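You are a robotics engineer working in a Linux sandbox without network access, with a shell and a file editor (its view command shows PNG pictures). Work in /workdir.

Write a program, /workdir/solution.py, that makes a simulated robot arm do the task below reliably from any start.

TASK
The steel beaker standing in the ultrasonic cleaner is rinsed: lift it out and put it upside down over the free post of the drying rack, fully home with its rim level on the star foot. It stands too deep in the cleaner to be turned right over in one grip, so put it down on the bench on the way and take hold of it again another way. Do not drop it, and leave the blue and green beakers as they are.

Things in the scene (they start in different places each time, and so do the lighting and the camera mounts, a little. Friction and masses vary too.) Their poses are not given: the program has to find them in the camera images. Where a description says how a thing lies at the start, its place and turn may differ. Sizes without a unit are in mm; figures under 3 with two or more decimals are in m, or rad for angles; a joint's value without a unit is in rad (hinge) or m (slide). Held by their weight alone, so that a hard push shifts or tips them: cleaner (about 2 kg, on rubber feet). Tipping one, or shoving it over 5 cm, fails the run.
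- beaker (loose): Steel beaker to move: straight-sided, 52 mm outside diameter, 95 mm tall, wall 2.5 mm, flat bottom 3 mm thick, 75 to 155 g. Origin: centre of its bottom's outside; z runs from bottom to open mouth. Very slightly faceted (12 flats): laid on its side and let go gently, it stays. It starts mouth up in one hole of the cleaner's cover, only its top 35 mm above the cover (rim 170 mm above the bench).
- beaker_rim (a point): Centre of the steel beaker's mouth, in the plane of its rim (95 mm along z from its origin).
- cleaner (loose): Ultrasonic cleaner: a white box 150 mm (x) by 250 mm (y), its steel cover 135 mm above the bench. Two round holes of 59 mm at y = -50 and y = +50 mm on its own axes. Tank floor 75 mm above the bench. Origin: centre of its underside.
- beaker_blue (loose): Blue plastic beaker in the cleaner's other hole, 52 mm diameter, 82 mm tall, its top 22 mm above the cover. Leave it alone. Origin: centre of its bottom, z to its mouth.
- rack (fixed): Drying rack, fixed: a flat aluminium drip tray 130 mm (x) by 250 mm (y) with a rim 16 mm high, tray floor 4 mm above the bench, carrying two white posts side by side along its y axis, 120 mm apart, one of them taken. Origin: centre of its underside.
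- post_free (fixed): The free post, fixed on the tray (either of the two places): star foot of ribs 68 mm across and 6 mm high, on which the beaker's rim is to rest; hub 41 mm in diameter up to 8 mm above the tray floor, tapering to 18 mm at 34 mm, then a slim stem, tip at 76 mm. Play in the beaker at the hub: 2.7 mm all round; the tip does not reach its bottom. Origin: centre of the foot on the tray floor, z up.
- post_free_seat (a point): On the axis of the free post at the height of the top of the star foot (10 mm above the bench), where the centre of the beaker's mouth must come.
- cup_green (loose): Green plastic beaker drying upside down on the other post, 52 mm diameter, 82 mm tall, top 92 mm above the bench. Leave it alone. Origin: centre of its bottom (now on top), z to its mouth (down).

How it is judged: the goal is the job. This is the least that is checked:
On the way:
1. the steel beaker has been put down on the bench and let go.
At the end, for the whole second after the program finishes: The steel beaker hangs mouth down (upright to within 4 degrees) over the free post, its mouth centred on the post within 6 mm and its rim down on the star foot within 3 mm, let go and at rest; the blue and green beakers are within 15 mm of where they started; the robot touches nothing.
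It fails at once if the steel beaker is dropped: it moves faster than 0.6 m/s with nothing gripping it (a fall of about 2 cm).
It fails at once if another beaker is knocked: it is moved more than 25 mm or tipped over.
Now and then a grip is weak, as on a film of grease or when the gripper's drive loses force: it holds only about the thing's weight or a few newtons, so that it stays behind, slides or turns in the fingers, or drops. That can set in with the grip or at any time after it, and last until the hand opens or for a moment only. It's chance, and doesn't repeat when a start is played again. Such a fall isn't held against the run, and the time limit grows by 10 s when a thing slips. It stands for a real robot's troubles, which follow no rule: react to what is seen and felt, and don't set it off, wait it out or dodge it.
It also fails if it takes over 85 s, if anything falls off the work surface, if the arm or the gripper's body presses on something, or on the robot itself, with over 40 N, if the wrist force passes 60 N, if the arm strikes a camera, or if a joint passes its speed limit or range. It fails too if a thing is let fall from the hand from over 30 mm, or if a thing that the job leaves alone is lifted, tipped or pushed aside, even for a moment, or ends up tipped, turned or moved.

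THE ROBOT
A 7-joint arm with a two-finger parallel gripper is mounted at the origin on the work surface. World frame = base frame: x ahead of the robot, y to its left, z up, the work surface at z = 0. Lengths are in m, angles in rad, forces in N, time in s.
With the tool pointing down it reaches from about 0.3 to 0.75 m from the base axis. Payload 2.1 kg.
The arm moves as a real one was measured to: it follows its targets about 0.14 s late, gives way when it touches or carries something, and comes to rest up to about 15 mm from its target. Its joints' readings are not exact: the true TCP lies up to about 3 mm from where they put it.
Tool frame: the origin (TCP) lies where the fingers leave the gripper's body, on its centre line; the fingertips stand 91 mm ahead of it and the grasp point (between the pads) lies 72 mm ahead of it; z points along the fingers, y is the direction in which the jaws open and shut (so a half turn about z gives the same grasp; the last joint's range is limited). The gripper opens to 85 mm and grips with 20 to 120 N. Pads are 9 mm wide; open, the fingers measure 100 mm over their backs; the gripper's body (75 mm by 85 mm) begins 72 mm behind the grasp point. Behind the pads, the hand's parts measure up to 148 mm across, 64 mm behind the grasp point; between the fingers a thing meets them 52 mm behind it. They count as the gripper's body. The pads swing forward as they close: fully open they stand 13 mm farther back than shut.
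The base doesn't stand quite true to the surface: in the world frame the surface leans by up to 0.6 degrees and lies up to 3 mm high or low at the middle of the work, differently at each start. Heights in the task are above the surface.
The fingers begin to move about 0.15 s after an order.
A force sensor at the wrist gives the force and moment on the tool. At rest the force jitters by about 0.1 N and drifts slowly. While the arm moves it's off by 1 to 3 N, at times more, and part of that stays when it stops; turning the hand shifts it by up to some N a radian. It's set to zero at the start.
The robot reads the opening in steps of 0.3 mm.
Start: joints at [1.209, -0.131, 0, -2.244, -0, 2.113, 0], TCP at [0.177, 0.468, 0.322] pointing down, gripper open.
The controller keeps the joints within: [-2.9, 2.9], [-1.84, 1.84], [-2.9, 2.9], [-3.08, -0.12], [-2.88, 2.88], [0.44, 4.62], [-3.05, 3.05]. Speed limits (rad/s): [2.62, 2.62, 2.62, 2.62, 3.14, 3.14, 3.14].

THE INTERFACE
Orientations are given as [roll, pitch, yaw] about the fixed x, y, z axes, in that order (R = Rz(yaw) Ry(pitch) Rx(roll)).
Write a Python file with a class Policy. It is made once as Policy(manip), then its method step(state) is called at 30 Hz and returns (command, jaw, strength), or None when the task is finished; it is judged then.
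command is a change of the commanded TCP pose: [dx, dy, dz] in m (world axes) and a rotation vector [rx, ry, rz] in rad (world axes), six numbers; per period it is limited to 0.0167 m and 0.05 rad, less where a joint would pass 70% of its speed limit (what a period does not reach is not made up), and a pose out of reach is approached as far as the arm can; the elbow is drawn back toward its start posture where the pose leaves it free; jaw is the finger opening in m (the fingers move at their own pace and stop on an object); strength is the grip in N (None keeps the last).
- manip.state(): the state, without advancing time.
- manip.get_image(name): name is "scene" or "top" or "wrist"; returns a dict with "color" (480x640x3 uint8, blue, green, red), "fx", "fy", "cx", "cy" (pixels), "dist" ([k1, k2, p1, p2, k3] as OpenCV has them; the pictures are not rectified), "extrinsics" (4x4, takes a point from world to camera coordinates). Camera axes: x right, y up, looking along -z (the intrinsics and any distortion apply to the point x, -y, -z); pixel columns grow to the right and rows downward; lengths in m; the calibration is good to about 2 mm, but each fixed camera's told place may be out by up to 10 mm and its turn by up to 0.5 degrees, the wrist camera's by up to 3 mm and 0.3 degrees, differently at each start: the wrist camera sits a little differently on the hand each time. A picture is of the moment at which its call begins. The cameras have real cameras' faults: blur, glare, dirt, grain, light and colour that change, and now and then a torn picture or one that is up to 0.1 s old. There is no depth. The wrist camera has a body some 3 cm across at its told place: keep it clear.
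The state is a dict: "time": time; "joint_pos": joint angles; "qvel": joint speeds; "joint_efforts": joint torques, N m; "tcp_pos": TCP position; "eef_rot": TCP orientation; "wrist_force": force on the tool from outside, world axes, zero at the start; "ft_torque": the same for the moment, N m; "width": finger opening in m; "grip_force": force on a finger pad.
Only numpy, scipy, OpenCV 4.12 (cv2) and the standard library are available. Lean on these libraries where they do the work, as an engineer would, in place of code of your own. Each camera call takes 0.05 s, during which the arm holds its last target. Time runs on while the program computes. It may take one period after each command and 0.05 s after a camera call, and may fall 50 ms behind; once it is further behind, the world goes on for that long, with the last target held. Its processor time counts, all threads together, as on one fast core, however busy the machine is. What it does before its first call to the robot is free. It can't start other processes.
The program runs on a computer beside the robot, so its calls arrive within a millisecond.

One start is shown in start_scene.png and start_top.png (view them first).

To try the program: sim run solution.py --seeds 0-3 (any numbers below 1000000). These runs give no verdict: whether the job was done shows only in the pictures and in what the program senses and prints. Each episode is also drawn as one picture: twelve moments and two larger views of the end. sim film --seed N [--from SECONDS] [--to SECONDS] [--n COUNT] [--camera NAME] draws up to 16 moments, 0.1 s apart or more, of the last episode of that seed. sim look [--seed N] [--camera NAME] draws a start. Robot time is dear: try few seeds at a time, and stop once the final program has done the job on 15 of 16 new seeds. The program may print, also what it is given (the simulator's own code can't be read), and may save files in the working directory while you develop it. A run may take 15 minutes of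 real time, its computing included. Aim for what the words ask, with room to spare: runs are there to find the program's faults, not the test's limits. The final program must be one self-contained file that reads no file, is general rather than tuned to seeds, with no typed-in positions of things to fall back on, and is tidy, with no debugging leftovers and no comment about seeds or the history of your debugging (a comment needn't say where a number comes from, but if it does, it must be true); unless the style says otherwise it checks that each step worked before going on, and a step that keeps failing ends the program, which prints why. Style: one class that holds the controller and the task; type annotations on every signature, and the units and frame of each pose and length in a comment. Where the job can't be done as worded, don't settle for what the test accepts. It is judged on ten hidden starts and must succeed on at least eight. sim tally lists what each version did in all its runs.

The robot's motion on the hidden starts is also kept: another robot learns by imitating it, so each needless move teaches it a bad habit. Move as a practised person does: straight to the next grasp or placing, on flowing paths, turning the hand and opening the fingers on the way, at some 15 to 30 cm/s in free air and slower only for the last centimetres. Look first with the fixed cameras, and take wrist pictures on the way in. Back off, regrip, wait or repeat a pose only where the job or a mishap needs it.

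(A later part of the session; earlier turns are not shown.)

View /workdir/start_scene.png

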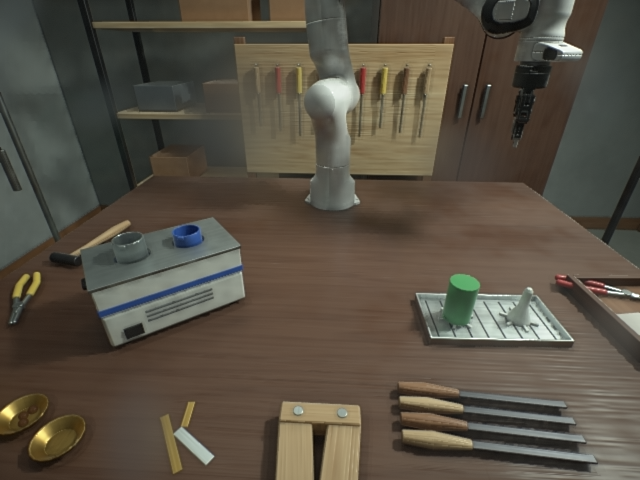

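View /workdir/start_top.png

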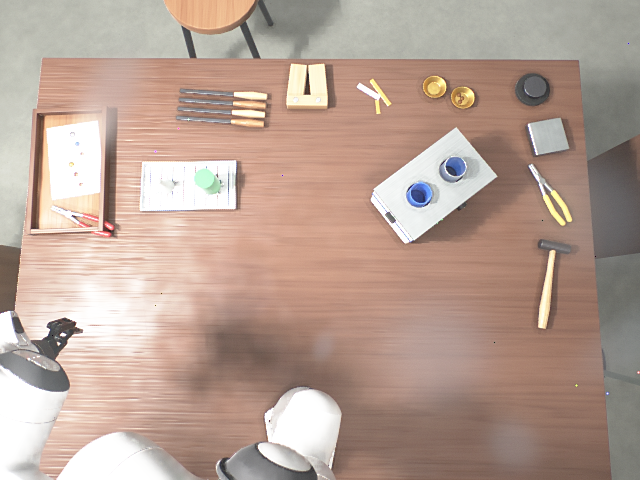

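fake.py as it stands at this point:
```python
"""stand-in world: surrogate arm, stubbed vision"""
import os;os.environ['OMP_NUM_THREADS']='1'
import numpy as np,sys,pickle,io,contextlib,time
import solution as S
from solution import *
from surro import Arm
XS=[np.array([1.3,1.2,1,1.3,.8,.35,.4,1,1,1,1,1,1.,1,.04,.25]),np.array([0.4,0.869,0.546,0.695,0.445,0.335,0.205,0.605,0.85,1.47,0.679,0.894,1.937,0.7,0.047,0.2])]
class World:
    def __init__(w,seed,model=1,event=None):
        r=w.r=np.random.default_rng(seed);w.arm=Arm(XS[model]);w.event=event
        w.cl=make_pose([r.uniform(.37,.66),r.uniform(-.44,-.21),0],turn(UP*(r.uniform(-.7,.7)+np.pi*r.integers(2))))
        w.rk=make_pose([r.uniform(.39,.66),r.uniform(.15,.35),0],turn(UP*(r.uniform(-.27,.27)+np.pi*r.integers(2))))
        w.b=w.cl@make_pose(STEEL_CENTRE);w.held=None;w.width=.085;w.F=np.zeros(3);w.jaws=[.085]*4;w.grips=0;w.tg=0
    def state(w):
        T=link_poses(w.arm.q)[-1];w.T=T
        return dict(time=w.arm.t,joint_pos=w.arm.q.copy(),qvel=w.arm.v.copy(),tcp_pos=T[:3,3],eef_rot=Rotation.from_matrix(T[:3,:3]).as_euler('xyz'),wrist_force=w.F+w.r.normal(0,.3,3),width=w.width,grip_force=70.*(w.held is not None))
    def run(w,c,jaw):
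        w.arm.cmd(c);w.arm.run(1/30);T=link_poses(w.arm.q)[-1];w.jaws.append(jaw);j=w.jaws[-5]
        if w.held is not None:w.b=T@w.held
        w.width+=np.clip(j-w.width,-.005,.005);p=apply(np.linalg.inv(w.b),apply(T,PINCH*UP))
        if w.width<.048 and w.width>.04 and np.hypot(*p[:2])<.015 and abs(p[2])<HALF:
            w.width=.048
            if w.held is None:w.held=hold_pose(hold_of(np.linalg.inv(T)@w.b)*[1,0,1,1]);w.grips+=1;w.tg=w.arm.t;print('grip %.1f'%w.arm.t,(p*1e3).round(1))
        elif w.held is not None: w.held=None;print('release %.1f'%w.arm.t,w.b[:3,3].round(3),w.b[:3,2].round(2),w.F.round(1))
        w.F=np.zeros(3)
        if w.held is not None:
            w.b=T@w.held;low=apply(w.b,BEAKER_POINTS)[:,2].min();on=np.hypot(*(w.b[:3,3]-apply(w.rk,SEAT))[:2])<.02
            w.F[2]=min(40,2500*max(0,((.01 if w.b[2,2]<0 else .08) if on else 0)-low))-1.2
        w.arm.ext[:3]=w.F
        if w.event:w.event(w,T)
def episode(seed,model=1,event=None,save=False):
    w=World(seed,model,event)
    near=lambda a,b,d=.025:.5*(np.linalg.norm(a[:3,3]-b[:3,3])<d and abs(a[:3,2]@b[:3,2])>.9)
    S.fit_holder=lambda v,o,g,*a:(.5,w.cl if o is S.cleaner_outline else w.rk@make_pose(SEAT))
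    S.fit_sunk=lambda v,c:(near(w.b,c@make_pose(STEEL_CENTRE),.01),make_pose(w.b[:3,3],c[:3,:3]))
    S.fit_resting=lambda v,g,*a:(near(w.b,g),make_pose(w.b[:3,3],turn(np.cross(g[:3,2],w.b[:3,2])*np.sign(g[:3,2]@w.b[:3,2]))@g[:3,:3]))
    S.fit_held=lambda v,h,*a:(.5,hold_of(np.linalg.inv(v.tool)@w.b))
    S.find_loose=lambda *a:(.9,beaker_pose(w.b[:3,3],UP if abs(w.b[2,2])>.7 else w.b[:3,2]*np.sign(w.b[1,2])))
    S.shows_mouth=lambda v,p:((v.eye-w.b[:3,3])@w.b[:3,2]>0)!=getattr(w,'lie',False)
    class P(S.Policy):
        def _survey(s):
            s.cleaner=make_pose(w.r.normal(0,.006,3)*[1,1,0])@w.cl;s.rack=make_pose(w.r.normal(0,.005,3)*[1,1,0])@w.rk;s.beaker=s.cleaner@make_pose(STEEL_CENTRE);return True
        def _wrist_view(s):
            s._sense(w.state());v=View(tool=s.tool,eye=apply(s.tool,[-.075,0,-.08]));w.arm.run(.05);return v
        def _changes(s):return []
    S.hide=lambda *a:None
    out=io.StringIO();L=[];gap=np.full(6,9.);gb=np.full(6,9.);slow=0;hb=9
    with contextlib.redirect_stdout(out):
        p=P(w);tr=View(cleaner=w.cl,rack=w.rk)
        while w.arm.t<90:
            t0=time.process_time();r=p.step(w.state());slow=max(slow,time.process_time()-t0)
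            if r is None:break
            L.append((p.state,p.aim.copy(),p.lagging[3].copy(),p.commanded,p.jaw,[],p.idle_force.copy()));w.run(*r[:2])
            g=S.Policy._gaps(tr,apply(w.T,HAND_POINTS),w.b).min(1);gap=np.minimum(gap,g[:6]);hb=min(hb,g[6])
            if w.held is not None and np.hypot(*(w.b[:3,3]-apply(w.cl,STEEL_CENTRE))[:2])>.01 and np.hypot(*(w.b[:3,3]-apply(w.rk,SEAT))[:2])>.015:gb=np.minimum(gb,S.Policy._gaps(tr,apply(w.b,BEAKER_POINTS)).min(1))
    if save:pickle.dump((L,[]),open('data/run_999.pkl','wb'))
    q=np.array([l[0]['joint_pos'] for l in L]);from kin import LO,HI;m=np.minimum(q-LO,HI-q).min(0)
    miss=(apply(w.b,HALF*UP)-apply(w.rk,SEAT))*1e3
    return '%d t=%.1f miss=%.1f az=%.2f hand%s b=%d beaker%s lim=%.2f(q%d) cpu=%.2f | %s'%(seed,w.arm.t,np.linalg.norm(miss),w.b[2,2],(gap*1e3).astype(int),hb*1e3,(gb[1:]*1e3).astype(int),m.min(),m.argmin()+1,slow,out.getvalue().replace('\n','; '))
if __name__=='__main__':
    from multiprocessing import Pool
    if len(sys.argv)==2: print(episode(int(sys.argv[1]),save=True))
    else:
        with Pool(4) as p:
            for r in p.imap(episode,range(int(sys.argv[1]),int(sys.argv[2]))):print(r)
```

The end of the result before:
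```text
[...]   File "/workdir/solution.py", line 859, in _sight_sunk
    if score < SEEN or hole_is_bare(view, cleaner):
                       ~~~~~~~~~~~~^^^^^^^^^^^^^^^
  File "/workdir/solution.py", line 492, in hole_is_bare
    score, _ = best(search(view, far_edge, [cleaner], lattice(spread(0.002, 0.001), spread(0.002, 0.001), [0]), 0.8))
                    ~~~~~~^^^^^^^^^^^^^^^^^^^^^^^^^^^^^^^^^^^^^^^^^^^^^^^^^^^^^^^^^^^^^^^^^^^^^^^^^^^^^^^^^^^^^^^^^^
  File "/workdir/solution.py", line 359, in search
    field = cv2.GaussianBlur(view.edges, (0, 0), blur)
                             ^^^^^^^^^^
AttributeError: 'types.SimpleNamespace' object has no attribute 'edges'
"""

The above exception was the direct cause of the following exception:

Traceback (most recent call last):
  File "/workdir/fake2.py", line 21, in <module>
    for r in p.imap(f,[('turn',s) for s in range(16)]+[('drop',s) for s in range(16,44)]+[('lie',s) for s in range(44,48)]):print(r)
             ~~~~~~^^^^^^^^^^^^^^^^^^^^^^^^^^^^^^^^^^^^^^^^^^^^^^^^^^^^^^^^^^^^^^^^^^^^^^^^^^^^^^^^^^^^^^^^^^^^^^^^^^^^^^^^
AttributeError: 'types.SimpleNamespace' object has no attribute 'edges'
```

```bash
cd /workdir; sed -i 's/    S.hide=lambda \*a:None/    S.hide=lambda *a:None;S.hole_is_bare=lambda v,c:not S.fit_sunk(v,c)[0]/' fake.py; python3 fake2.py
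```

```text
turn 0 t=19.2 miss=3.2 az=-1.00 hand[10  4 51 21 69 36] b=18 beaker[20 92 22 80 34] lim=0.52(q7) cpu=0.04 | grip 5.0; rel 9.5 z-0.; grip 12.8; SHIFT 15.3 s.; rel 17.9 z-1.; Done: home on the post.; 
turn 1 t=19.0 miss=2.1 az=-1.00 hand[ 9  6 51 40 38 35] b=18 beaker[14 82 53 17 38] lim=0.20(q4) cpu=0.07 | grip 4.4; rel 8.8 z-0.01; grip 12.6; SHIFT 15.0 s.; rel 17.7 z-1.; Done: home on the post.; 
turn 2 t=24.3 miss=2.6 az=-1.00 hand[10  3 33 20 55 35] b=18 beaker[21 48 25 91 23] lim=0.51(q4) cpu=0.07 | grip 4.9; SHIFT 7.0 s.; rel 9.7 z1.; grip 12.2; rel 15.7 z0.; grip 19.0; rel 23.1 z-1.; Done: home on the post.; 
turn 3 t=24.2 miss=1.7 az=-1.00 hand[10  5 35 43 22 34] b=19 beaker[29 30 61 27 29] lim=0.42(q4) cpu=0.06 | grip 4.6; SHIFT 7.1 s.; rel 9.4 z1.; grip 12.0; rel 15.5 z0.; grip 18.7; rel 23.0 z-1.; Done: home on the post.; 
turn 4 t=17.9 miss=1.9 az=-1.00 hand[10  4 52 46 54 32] b=18 beaker[20 46 62 73 29] lim=0.47(q7) cpu=0.04 | grip 4.8; rel 9.1 z-0.01; grip 12.5; SHIFT 14.0 s.; rel 16.7 z-1.; Done: home on the post.; 
turn 5 t=17.7 miss=1.8 az=-1.00 hand[10  5 36 66 68 35] b=17 beaker[25 64 60 87 26] lim=0.21(q4) cpu=0.04 | grip 4.5; rel 8.9 z-0.01; grip 12.4; rel 16.5 z-1.; Done: home on the post.; 
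turn 6 t=26.5 miss=2.0 az=-1.00 hand[10  4 52 67 64 34] b=17 beaker[14 83 61 86 31] lim=0.42(q7) cpu=0.05 | grip 4.7; SHIFT 8.5 s.; rel 11.6 z1.; grip 13.9; rel 17.5 z-0.; grip 21.0; rel 25.3 z-1.; Done: home on the post.; 
turn 7 t=17.5 miss=1.7 az=-1.00 hand[11  6 50 66 55 33] b=18 beaker[ 8 60 63 86 26] lim=0.30(q7) cpu=0.05 | grip 4.3; rel 8.6 z-0.01; grip 12.3; SHIFT 13.4 s.; rel 16.3 z-1.; Done: home on the post.; 
turn 8 t=23.6 miss=1.9 az=-1.00 hand[10  7 36 52 19 35] b=17 beaker[18 67 61 46 27] lim=0.47(q7) cpu=0.05 | grip 4.2; SHIFT 6.3 s.; rel 8.7 z1.; grip 11.3; rel 14.9 z-0.; grip 18.3; rel 22.4 z-1.; Done: home on the post.; 
turn 9 t=25.6 miss=2.1 az=-1.00 hand[10  5 51 72 17 34] b=17 beaker[27 99 63 31 37] lim=0.54(q7) cpu=0.04 | grip 4.9; SHIFT 7.7 s.; rel 9.7 z1.; grip 12.8; rel 16.4 z-0.; grip 19.7; rel 24.4 z-1.; Done: home on the post.; 
turn 10 t=17.9 miss=2.7 az=-1.00 hand[10  5 52 53 57 34] b=19 beaker[19 74 62 92 24] lim=0.56(q4) cpu=0.03 | grip 5.0; rel 9.3 z-0.; grip 12.5; rel 16.7 z-1.; Done: home on the post.; 
turn 11 t=18.5 miss=2.1 az=-1.00 hand[10  6 32 64 62 34] b=18 beaker[19 52 62 75 25] lim=0.43(q4) cpu=0.05 | grip 4.4; rel 8.8 z-0.; grip 12.2; SHIFT 14.6 s.; rel 17.2 z-1.; Done: home on the post.; 
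turn 12 t=17.9 miss=2.4 az=-1.00 hand[10  5 28 22 35 34] b=19 beaker[25 48 26 79 21] lim=0.10(q4) cpu=0.05 | grip 4.4; rel 8.8 z-0.01; grip 12.6; rel 16.7 z-1.; Done: home on the post.; 
turn 13 t=25.4 miss=3.0 az=-1.00 hand[10  5 33 65 62 35] b=17 beaker[14 60 63 95 23] lim=0.40(q7) cpu=0.03 | grip 4.5; SHIFT 7.6 s.; rel 10.4 z1.; grip 12.9; rel 16.5 z-0.; grip 20.0; rel 24.2 z-1.; Done: home on the post.; 
turn 14 t=18.9 miss=2.1 az=-1.00 hand[10  4 52 21 17 34] b=18 beaker[36 96 29 29 37] lim=0.49(q7) cpu=0.04 | grip 5.2; rel 9.7 z-0.; grip 13.1; rel 17.6 z-1.; Done: home on the post.; 
turn 15 t=24.5 miss=2.1 az=-1.00 hand[10  5 33 21 39 33] b=18 beaker[19 49 30 81 22] lim=0.28(q7) cpu=0.05 | grip 4.7; SHIFT 6.5 s.; rel 9.3 z1.; grip 11.8; rel 15.5 z-0.01; grip 19.2; rel 23.3 z-1.; Done: home on the post.; 
drop 16 t=36.1 miss=2.1 az=-1.00 hand[10  5 35 45 46 30] b=17 beaker[18 52 56 83 22] lim=0.20(q4) cpu=0.04 | grip 4.7; rel 9.1 z-0.01; grip 12.6; DROP [ 0.3  -0.23  0.05] [0. 0. 1.]; Mishap at 14.5 s: not in the fingers (39 mm apart).; grip 23.5; rel 27.2 z-0.01; grip 30.8; rel 34.9 z-1.; Done: home on the post.; 
drop 17 t=25.9 miss=2.9 az=-1.00 hand[ 9  5 28 72 56 33] b=21 beaker[18 16 62 92 23] lim=0.36(q4) cpu=0.03 | grip 4.9; DROP [0.49 0.06 0.05] [-0. -0. -1.]; Mishap at 7.6 s: not in the fingers (39 mm apart).; grip 15.4; rel 19.1 z0.; grip 20.5; rel 24.6 z-1.; Done: home on the post.; 
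drop 18 t=23.3 miss=2.0 az=-1.00 hand[ 9  4 52 21 63 34] b=18 beaker[130  91 212  85  33] lim=0.23(q4) cpu=0.07 | grip 4.6; DROP [0.37 0.03 0.03] [ 0.2 -1.   0. ]; Mishap at 5.4 s: not in the fingers (39 mm apart).; grip 14.0; rel 16.3 z0.; grip 17.8; rel 22.1 z-1.; Done: home on the post.; 
drop 19 t=27.8 miss=2.3 az=-1.00 hand[ 8  6 52 49 65 31] b=18 beaker[22 70 58 88 24] lim=0.24(q4) cpu=0.07 | grip 4.3; DROP [ 0.56 -0.04  0.05] [0. 0. 1.]; Mishap at 7.1 s: not in the fingers (39 mm apart).; grip 14.9; rel 18.6 z-0.01; grip 22.4; rel 26.5 z-1.; Done: home on the post.; 
drop 20 t=25.5 miss=2.3 az=-1.00 hand[ 9  3 42 20 22 34] b=17 beaker[28 16 31 55 24] lim=0.12(q4) cpu=0.07 | grip 4.8; DROP [0.38 0.1  0.05] [-0. -0. -1.]; Mishap at 7.1 s: not in the fingers (39 mm apart).; grip 14.7; rel 18.7 z0.; grip 20.1; rel 24.3 z-1.; Done: home on the post.; 
drop 21 t=27.1 miss=2.3 az=-1.00 hand[10  4 52 21 78 34] b=22 beaker[165  76 216  89  28] lim=0.67(q4) cpu=0.05 | grip 4.9; DROP [0.52 0.04 0.03] [-0.2  1.   0. ]; Mishap at 5.4 s: not in the fingers (39 mm apart).; grip 15.9; rel 20.2 z-0.; grip 21.8; rel 25.9 z-1.; Done: home on the post.; 
drop 22 t=25.3 miss=2.1 az=-1.00 hand[10  4 51 20 19 34] b=19 beaker[10 93 35 30 36] lim=0.23(q4) cpu=0.04 | grip 5.0; DROP [ 0.38 -0.28  0.03] [-1.  0.  0.]; Mishap at 6.1 s: not in the fingers (39 mm apart).; grip 13.7; rel 17.2 z-0.; grip 19.6; rel 24.1 z-1.; Done: home on the post.; 
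drop 23 t=31.5 miss=2.2 az=-1.00 hand[ 7  5 53 43 84 35] b=18 beaker[19 82 57 89 28] lim=0.10(q4) cpu=0.05 | grip 4.7; rel 9.0 z-0.; grip 12.4; DROP [0.39 0.05 0.03] [ 0.9 -0.4  0. ]; Mishap at 13.2 s: not in the fingers (39 mm apart).; grip 25.2; rel 30.3 z-1.; Done: home on the post.; 
drop 24 t=27.9 miss=2.1 az=-1.00 hand[ 8  4 44 21 15 34] b=21 beaker[359  61 412  44  23] lim=0.16(q4) cpu=0.08 | grip 4.9; DROP [0.37 0.19 0.03] [0. 1. 0.]; Mishap at 5.3 s: not in the fingers (39 mm apart).; grip 16.3; rel 21.2 z0.; grip 22.6; rel 26.7 z-1.; Done: home on the post.; 
drop 25 t=35.2 miss=2.8 az=-1.00 hand[ 9  3 34 66 53 35] b=17 beaker[23 54 61 68 24] lim=0.17(q4) cpu=0.03 | grip 4.8; rel 9.2 z-0.01; grip 12.8; DROP [0.55 0.26 0.05] [0. 0. 1.]; Mishap at 15.3 s: not in the fingers (39 mm apart).; grip 23.1; rel 26.6 z0.; grip 29.8; rel 34.0 z-1.; Done: home on the post.; 
drop 26 t=25.0 miss=1.9 az=-1.00 hand[ 8  4 51 21 17 34] b=19 beaker[32 86 26 52 31] lim=0.53(q4) cpu=0.04 | grip 5.0; DROP [0.34 0.17 0.03] [-0.9  0.4  0. ]; Mishap at 6.7 s: not in the fingers (39 mm apart).; grip 14.3; rel 18.1 z0.; grip 19.5; rel 23.8 z-1.; Done: home on the post.; 
drop 27 t=27.8 miss=2.3 az=-1.00 hand[ 9  4 51 47 84 34] b=21 beaker[16 83 59 94 30] lim=0.25(q4) cpu=0.03 | grip 4.8; DROP [ 0.35 -0.24  0.05] [-0. -0. -1.]; Mishap at 7.7 s: not in the fingers (39 mm apart).; grip 16.9; rel 21.0 z0.; grip 22.4; rel 26.6 z-1.; Done: home on the post.; 
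drop 28 t=34.3 miss=2.0 az=-1.00 hand[10  5 31 69 59 34] b=17 beaker[19 61 62 90 25] lim=0.25(q4) cpu=0.04 | grip 4.4; rel 8.8 z-0.01; grip 12.4; DROP [ 0.4  -0.27  0.05] [0. 0. 1.]; Mishap at 13.3 s: not in the fingers (39 mm apart).; grip 21.7; rel 25.4 z-0.01; grip 29.0; rel 33.1 z-1.; Done: home on the post.; 
drop 29 t=33.5 miss=1.8 az=-1.00 hand[10  6 38 69 66 34] b=18 beaker[15 26 62 85 27] lim=0.20(q4) cpu=0.06 | grip 4.4; rel 8.8 z-0.; grip 12.0; DROP [ 0.49 -0.05  0.05] [0. 0. 1.]; Mishap at 13.6 s: not in the fingers (39 mm apart).; grip 21.4; rel 24.9 z-0.; grip 28.1; rel 32.2 z-1.; Done: home on the post.; 
drop 30 t=37.4 miss=2.7 az=-1.00 hand[ 7  5 27 49 22 34] b=17 beaker[16 36 59 24 32] lim=0.40(q7) cpu=0.05 | grip 4.6; rel 9.1 z-0.; grip 12.5; DROP [ 0.65 -0.13  0.03] [1.  0.1 0. ]; Mishap at 13.5 s: not in the fingers (39 mm apart).; grip 22.6; rel 26.7 z-0.; grip 31.7; rel 36.2 z-1.; Done: home on the post.; 
drop 31 t=32.6 miss=2.2 az=-1.00 hand[ 9  4 33 21 65 29] b=18 beaker[30 66 26 90 27] lim=0.28(q4) cpu=0.03 | grip 5.4; rel 9.9 z-0.; grip 13.2; DROP [ 0.32 -0.04  0.05] [0. 0. 1.]; Mishap at 13.7 s: not in the fingers (39 mm apart).; Mishap at 16.9 s: the hand cannot get to where it is needed.; grip 19.8; rel 23.6 z-0.01; grip 27.2; rel 31.4 z-1.; Done: home on the post.; 
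drop 32 t=25.0 miss=1.9 az=-1.00 hand[10  4 52 21 25 35] b=19 beaker[26 79 23 78 31] lim=0.35(q4) cpu=0.06 | grip 4.7; DROP [0.33 0.29 0.03] [-0.8 -0.6  0. ]; Mishap at 6.6 s: not in the fingers (39 mm apart).; grip 15.1; rel 18.1 z0.; grip 19.5; rel 23.8 z-1.; Done: home on the post.; 
drop 33 t=29.0 miss=2.7 az=-1.00 hand[ 9  4 43 21 60 34] b=18 beaker[28 10 29 87 24] lim=0.25(q4) cpu=0.07 | grip 4.8; rel 9.4 z-0.01; grip 13.5; DROP [0.62 0.07 0.05] [-0. -0. -1.]; Mishap at 16.1 s: not in the fingers (39 mm apart).; grip 24.8; rel 27.8 z-1.; Done: home on the post.; 
drop 34 t=28.4 miss=2.0 az=-1.00 hand[ 9  7 40 23 15 34] b=18 beaker[28 61 23 25 51] lim=0.27(q4) cpu=0.07 | grip 4.4; rel 9.2 z-0.01; grip 12.8; DROP [0.52 0.06 0.05] [-0. -0. -1.]; Mishap at 14.5 s: not in the fingers (39 mm apart).; grip 23.6; rel 27.2 z-1.; Done: home on the post.; 
drop 35 t=33.3 miss=3.0 az=-1.00 hand[10  4 34 17 18 34] b=18 beaker[31 62 33 29 48] lim=0.13(q4) cpu=0.06 | grip 4.8; rel 9.5 z-0.; grip 12.7; DROP [ 0.38 -0.09  0.03] [ 0.5 -0.9  0. ]; Mishap at 14.4 s: not in the fingers (39 mm apart).; grip 27.4; rel 32.1 z-1.; Done: home on the post.; 
drop 36 t=26.2 miss=2.2 az=-1.00 hand[ 9  6 51 41 66 34] b=21 beaker[ 3 75 62 86 27] lim=0.03(q4) cpu=0.08 | grip 4.5; DROP [ 0.38 -0.19  0.05] [-0. -0. -1.]; Mishap at 5.5 s: not in the fingers (39 mm apart).; grip 14.5; rel 19.4 z0.; grip 20.8; rel 25.0 z-1.; Done: home on the post.; 
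drop 37 t=36.1 miss=2.3 az=-1.00 hand[ 9  4 34 39 16 34] b=18 beaker[16  5 56 21 48] lim=0.26(q4) cpu=0.04 | grip 4.7; rel 9.0 z-0.; grip 12.4; DROP [0.37 0.19 0.03] [0.9 0.3 0. ]; Mishap at 13.0 s: not in the fingers (39 mm apart).; grip 21.0; rel 25.5 z-0.; grip 30.4; rel 34.8 z-1.; Done: home on the post.; 
drop 38 t=24.5 miss=2.1 az=-1.00 hand[10  4 38 21 17 34] b=20 beaker[192  62 262  51  24] lim=0.45(q4) cpu=0.06 | grip 5.1; DROP [ 0.48 -0.01  0.03] [-1.   0.2  0. ]; Mishap at 6.1 s: not in the fingers (39 mm apart).; grip 14.4; rel 17.7 z0.; grip 19.1; rel 23.2 z-1.; Done: home on the post.; 
drop 39 t=28.8 miss=2.7 az=-1.00 hand[10  3 49 20 83 34] b=17 beaker[30 64 26 90 30] lim=0.37(q7) cpu=0.04 | grip 4.7; rel 9.2 z-0.; grip 12.7; DROP [0.63 0.06 0.05] [-0. -0. -1.]; Mishap at 15.2 s: not in the fingers (39 mm apart).; grip 24.4; rel 27.6 z-1.; Done: home on the post.; 
drop 40 t=30.0 miss=2.8 az=-1.00 hand[ 9  4 31 21 72 35] b=21 beaker[41  1 30 93 21] lim=0.68(q4) cpu=0.05 | grip 4.9; DROP [0.63 0.16 0.03] [ 0.6 -0.8  0. ]; Mishap at 6.7 s: not in the fingers (39 mm apart).; grip 16.8; rel 19.7 z-0.; grip 24.7; rel 28.8 z-1.; Done: home on the post.; 
drop 41 t=29.3 miss=2.2 az=-1.00 hand[10  4 15 21 11 35] b=17 beaker[14 17 35 41 44] lim=0.45(q7) cpu=0.05 | grip 4.8; rel 9.3 z-0.01; grip 12.7; DROP [0.53 0.04 0.03] [ 0.2 -1.   0. ]; Mishap at 14.7 s: not in the fingers (39 mm apart).; grip 23.7; rel 28.1 z-1.; Done: home on the post.; 
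drop 42 t=30.8 miss=2.2 az=-1.00 hand[10  5 52 21 23 34] b=20 beaker[29 92 23 29 47] lim=0.54(q4) cpu=0.05 | grip 5.1; DROP [0.51 0.06 0.03] [1. 0. 0.]; Mishap at 8.1 s: not in the fingers (39 mm apart).; grip 16.4; rel 20.2 z-0.; grip 25.1; rel 29.6 z-1.; Done: home on the post.; 
drop 43 t=28.0 miss=2.1 az=-1.00 hand[ 9  4 33 20 15 35] b=21 beaker[241  58 318  47  25] lim=0.41(q4) cpu=0.04 | grip 5.2; DROP [ 0.43 -0.03  0.03] [-0.  1.  0.]; Mishap at 5.8 s: not in the fingers (39 mm apart).; grip 16.3; rel 21.2 z0.01; grip 22.7; rel 26.8 z-1.; Done: home on the post.; 
lie 44 t=36.8 miss=2.4 az=-1.00 hand[ 9  3 35 20 22 34] b=17 beaker[28 32 25 27 22] lim=0.37(q7) cpu=0.04 | grip 4.9; rel 9.6 z-0.01; grip 13.1; DROP [0.57 0.23 0.03] [-0.9 -0.4  0. ]; Mishap at 16.1 s: not in the fingers (39 mm apart).; grip 25.6; SHIFT 26.1 s.; rel 29.0 z-0.; grip 31.4; rel 35.6 z-1.; Done: home on the post.; 
lie 45 t=29.3 miss=2.2 az=-1.00 hand[10  5 52 59 18 35] b=19 beaker[ 19  90 156  28  37] lim=0.39(q4) cpu=0.06 | grip 4.6; DROP [ 0.36 -0.26  0.03] [0.3 1.  0. ]; Mishap at 5.1 s: not in the fingers (39 mm apart).; grip 15.5; SHIFT 15.9 s.; rel 21.2 z-0.; grip 23.6; rel 28.1 z-1.; Done: home on the post.; 
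lie 46 t=39.5 miss=2.0 az=-1.00 hand[ 8  4 52 21 17 34] b=19 beaker[23 74 19 70 29] lim=0.29(q4) cpu=0.04 | grip 5.3; rel 9.8 z-0.; grip 13.1; DROP [0.4  0.25 0.05] [0. 0. 1.]; Mishap at 14.1 s: not in the fingers (39 mm apart).; grip 21.9; SHIFT 22.4 s.; rel 29.3 z-0.; grip 34.1; rel 38.3 z-1.; Done: home on the post.; 
lie 47 t=39.9 miss=2.3 az=-1.00 hand[ 7  5 33 21 60 32] b=18 beaker[35 45 33 93 32] lim=0.15(q4) cpu=0.04 | grip 4.8; rel 9.3 z-0.01; grip 12.8; DROP [ 0.33 -0.26  0.05] [0. 0. 1.]; Mishap at 14.1 s: not in the fingers (39 mm apart).; grip 23.8; SHIFT 24.3 s.; rel 29.5 z0.; grip 34.5; rel 38.7 z-1.; Done: home on the post.;
```

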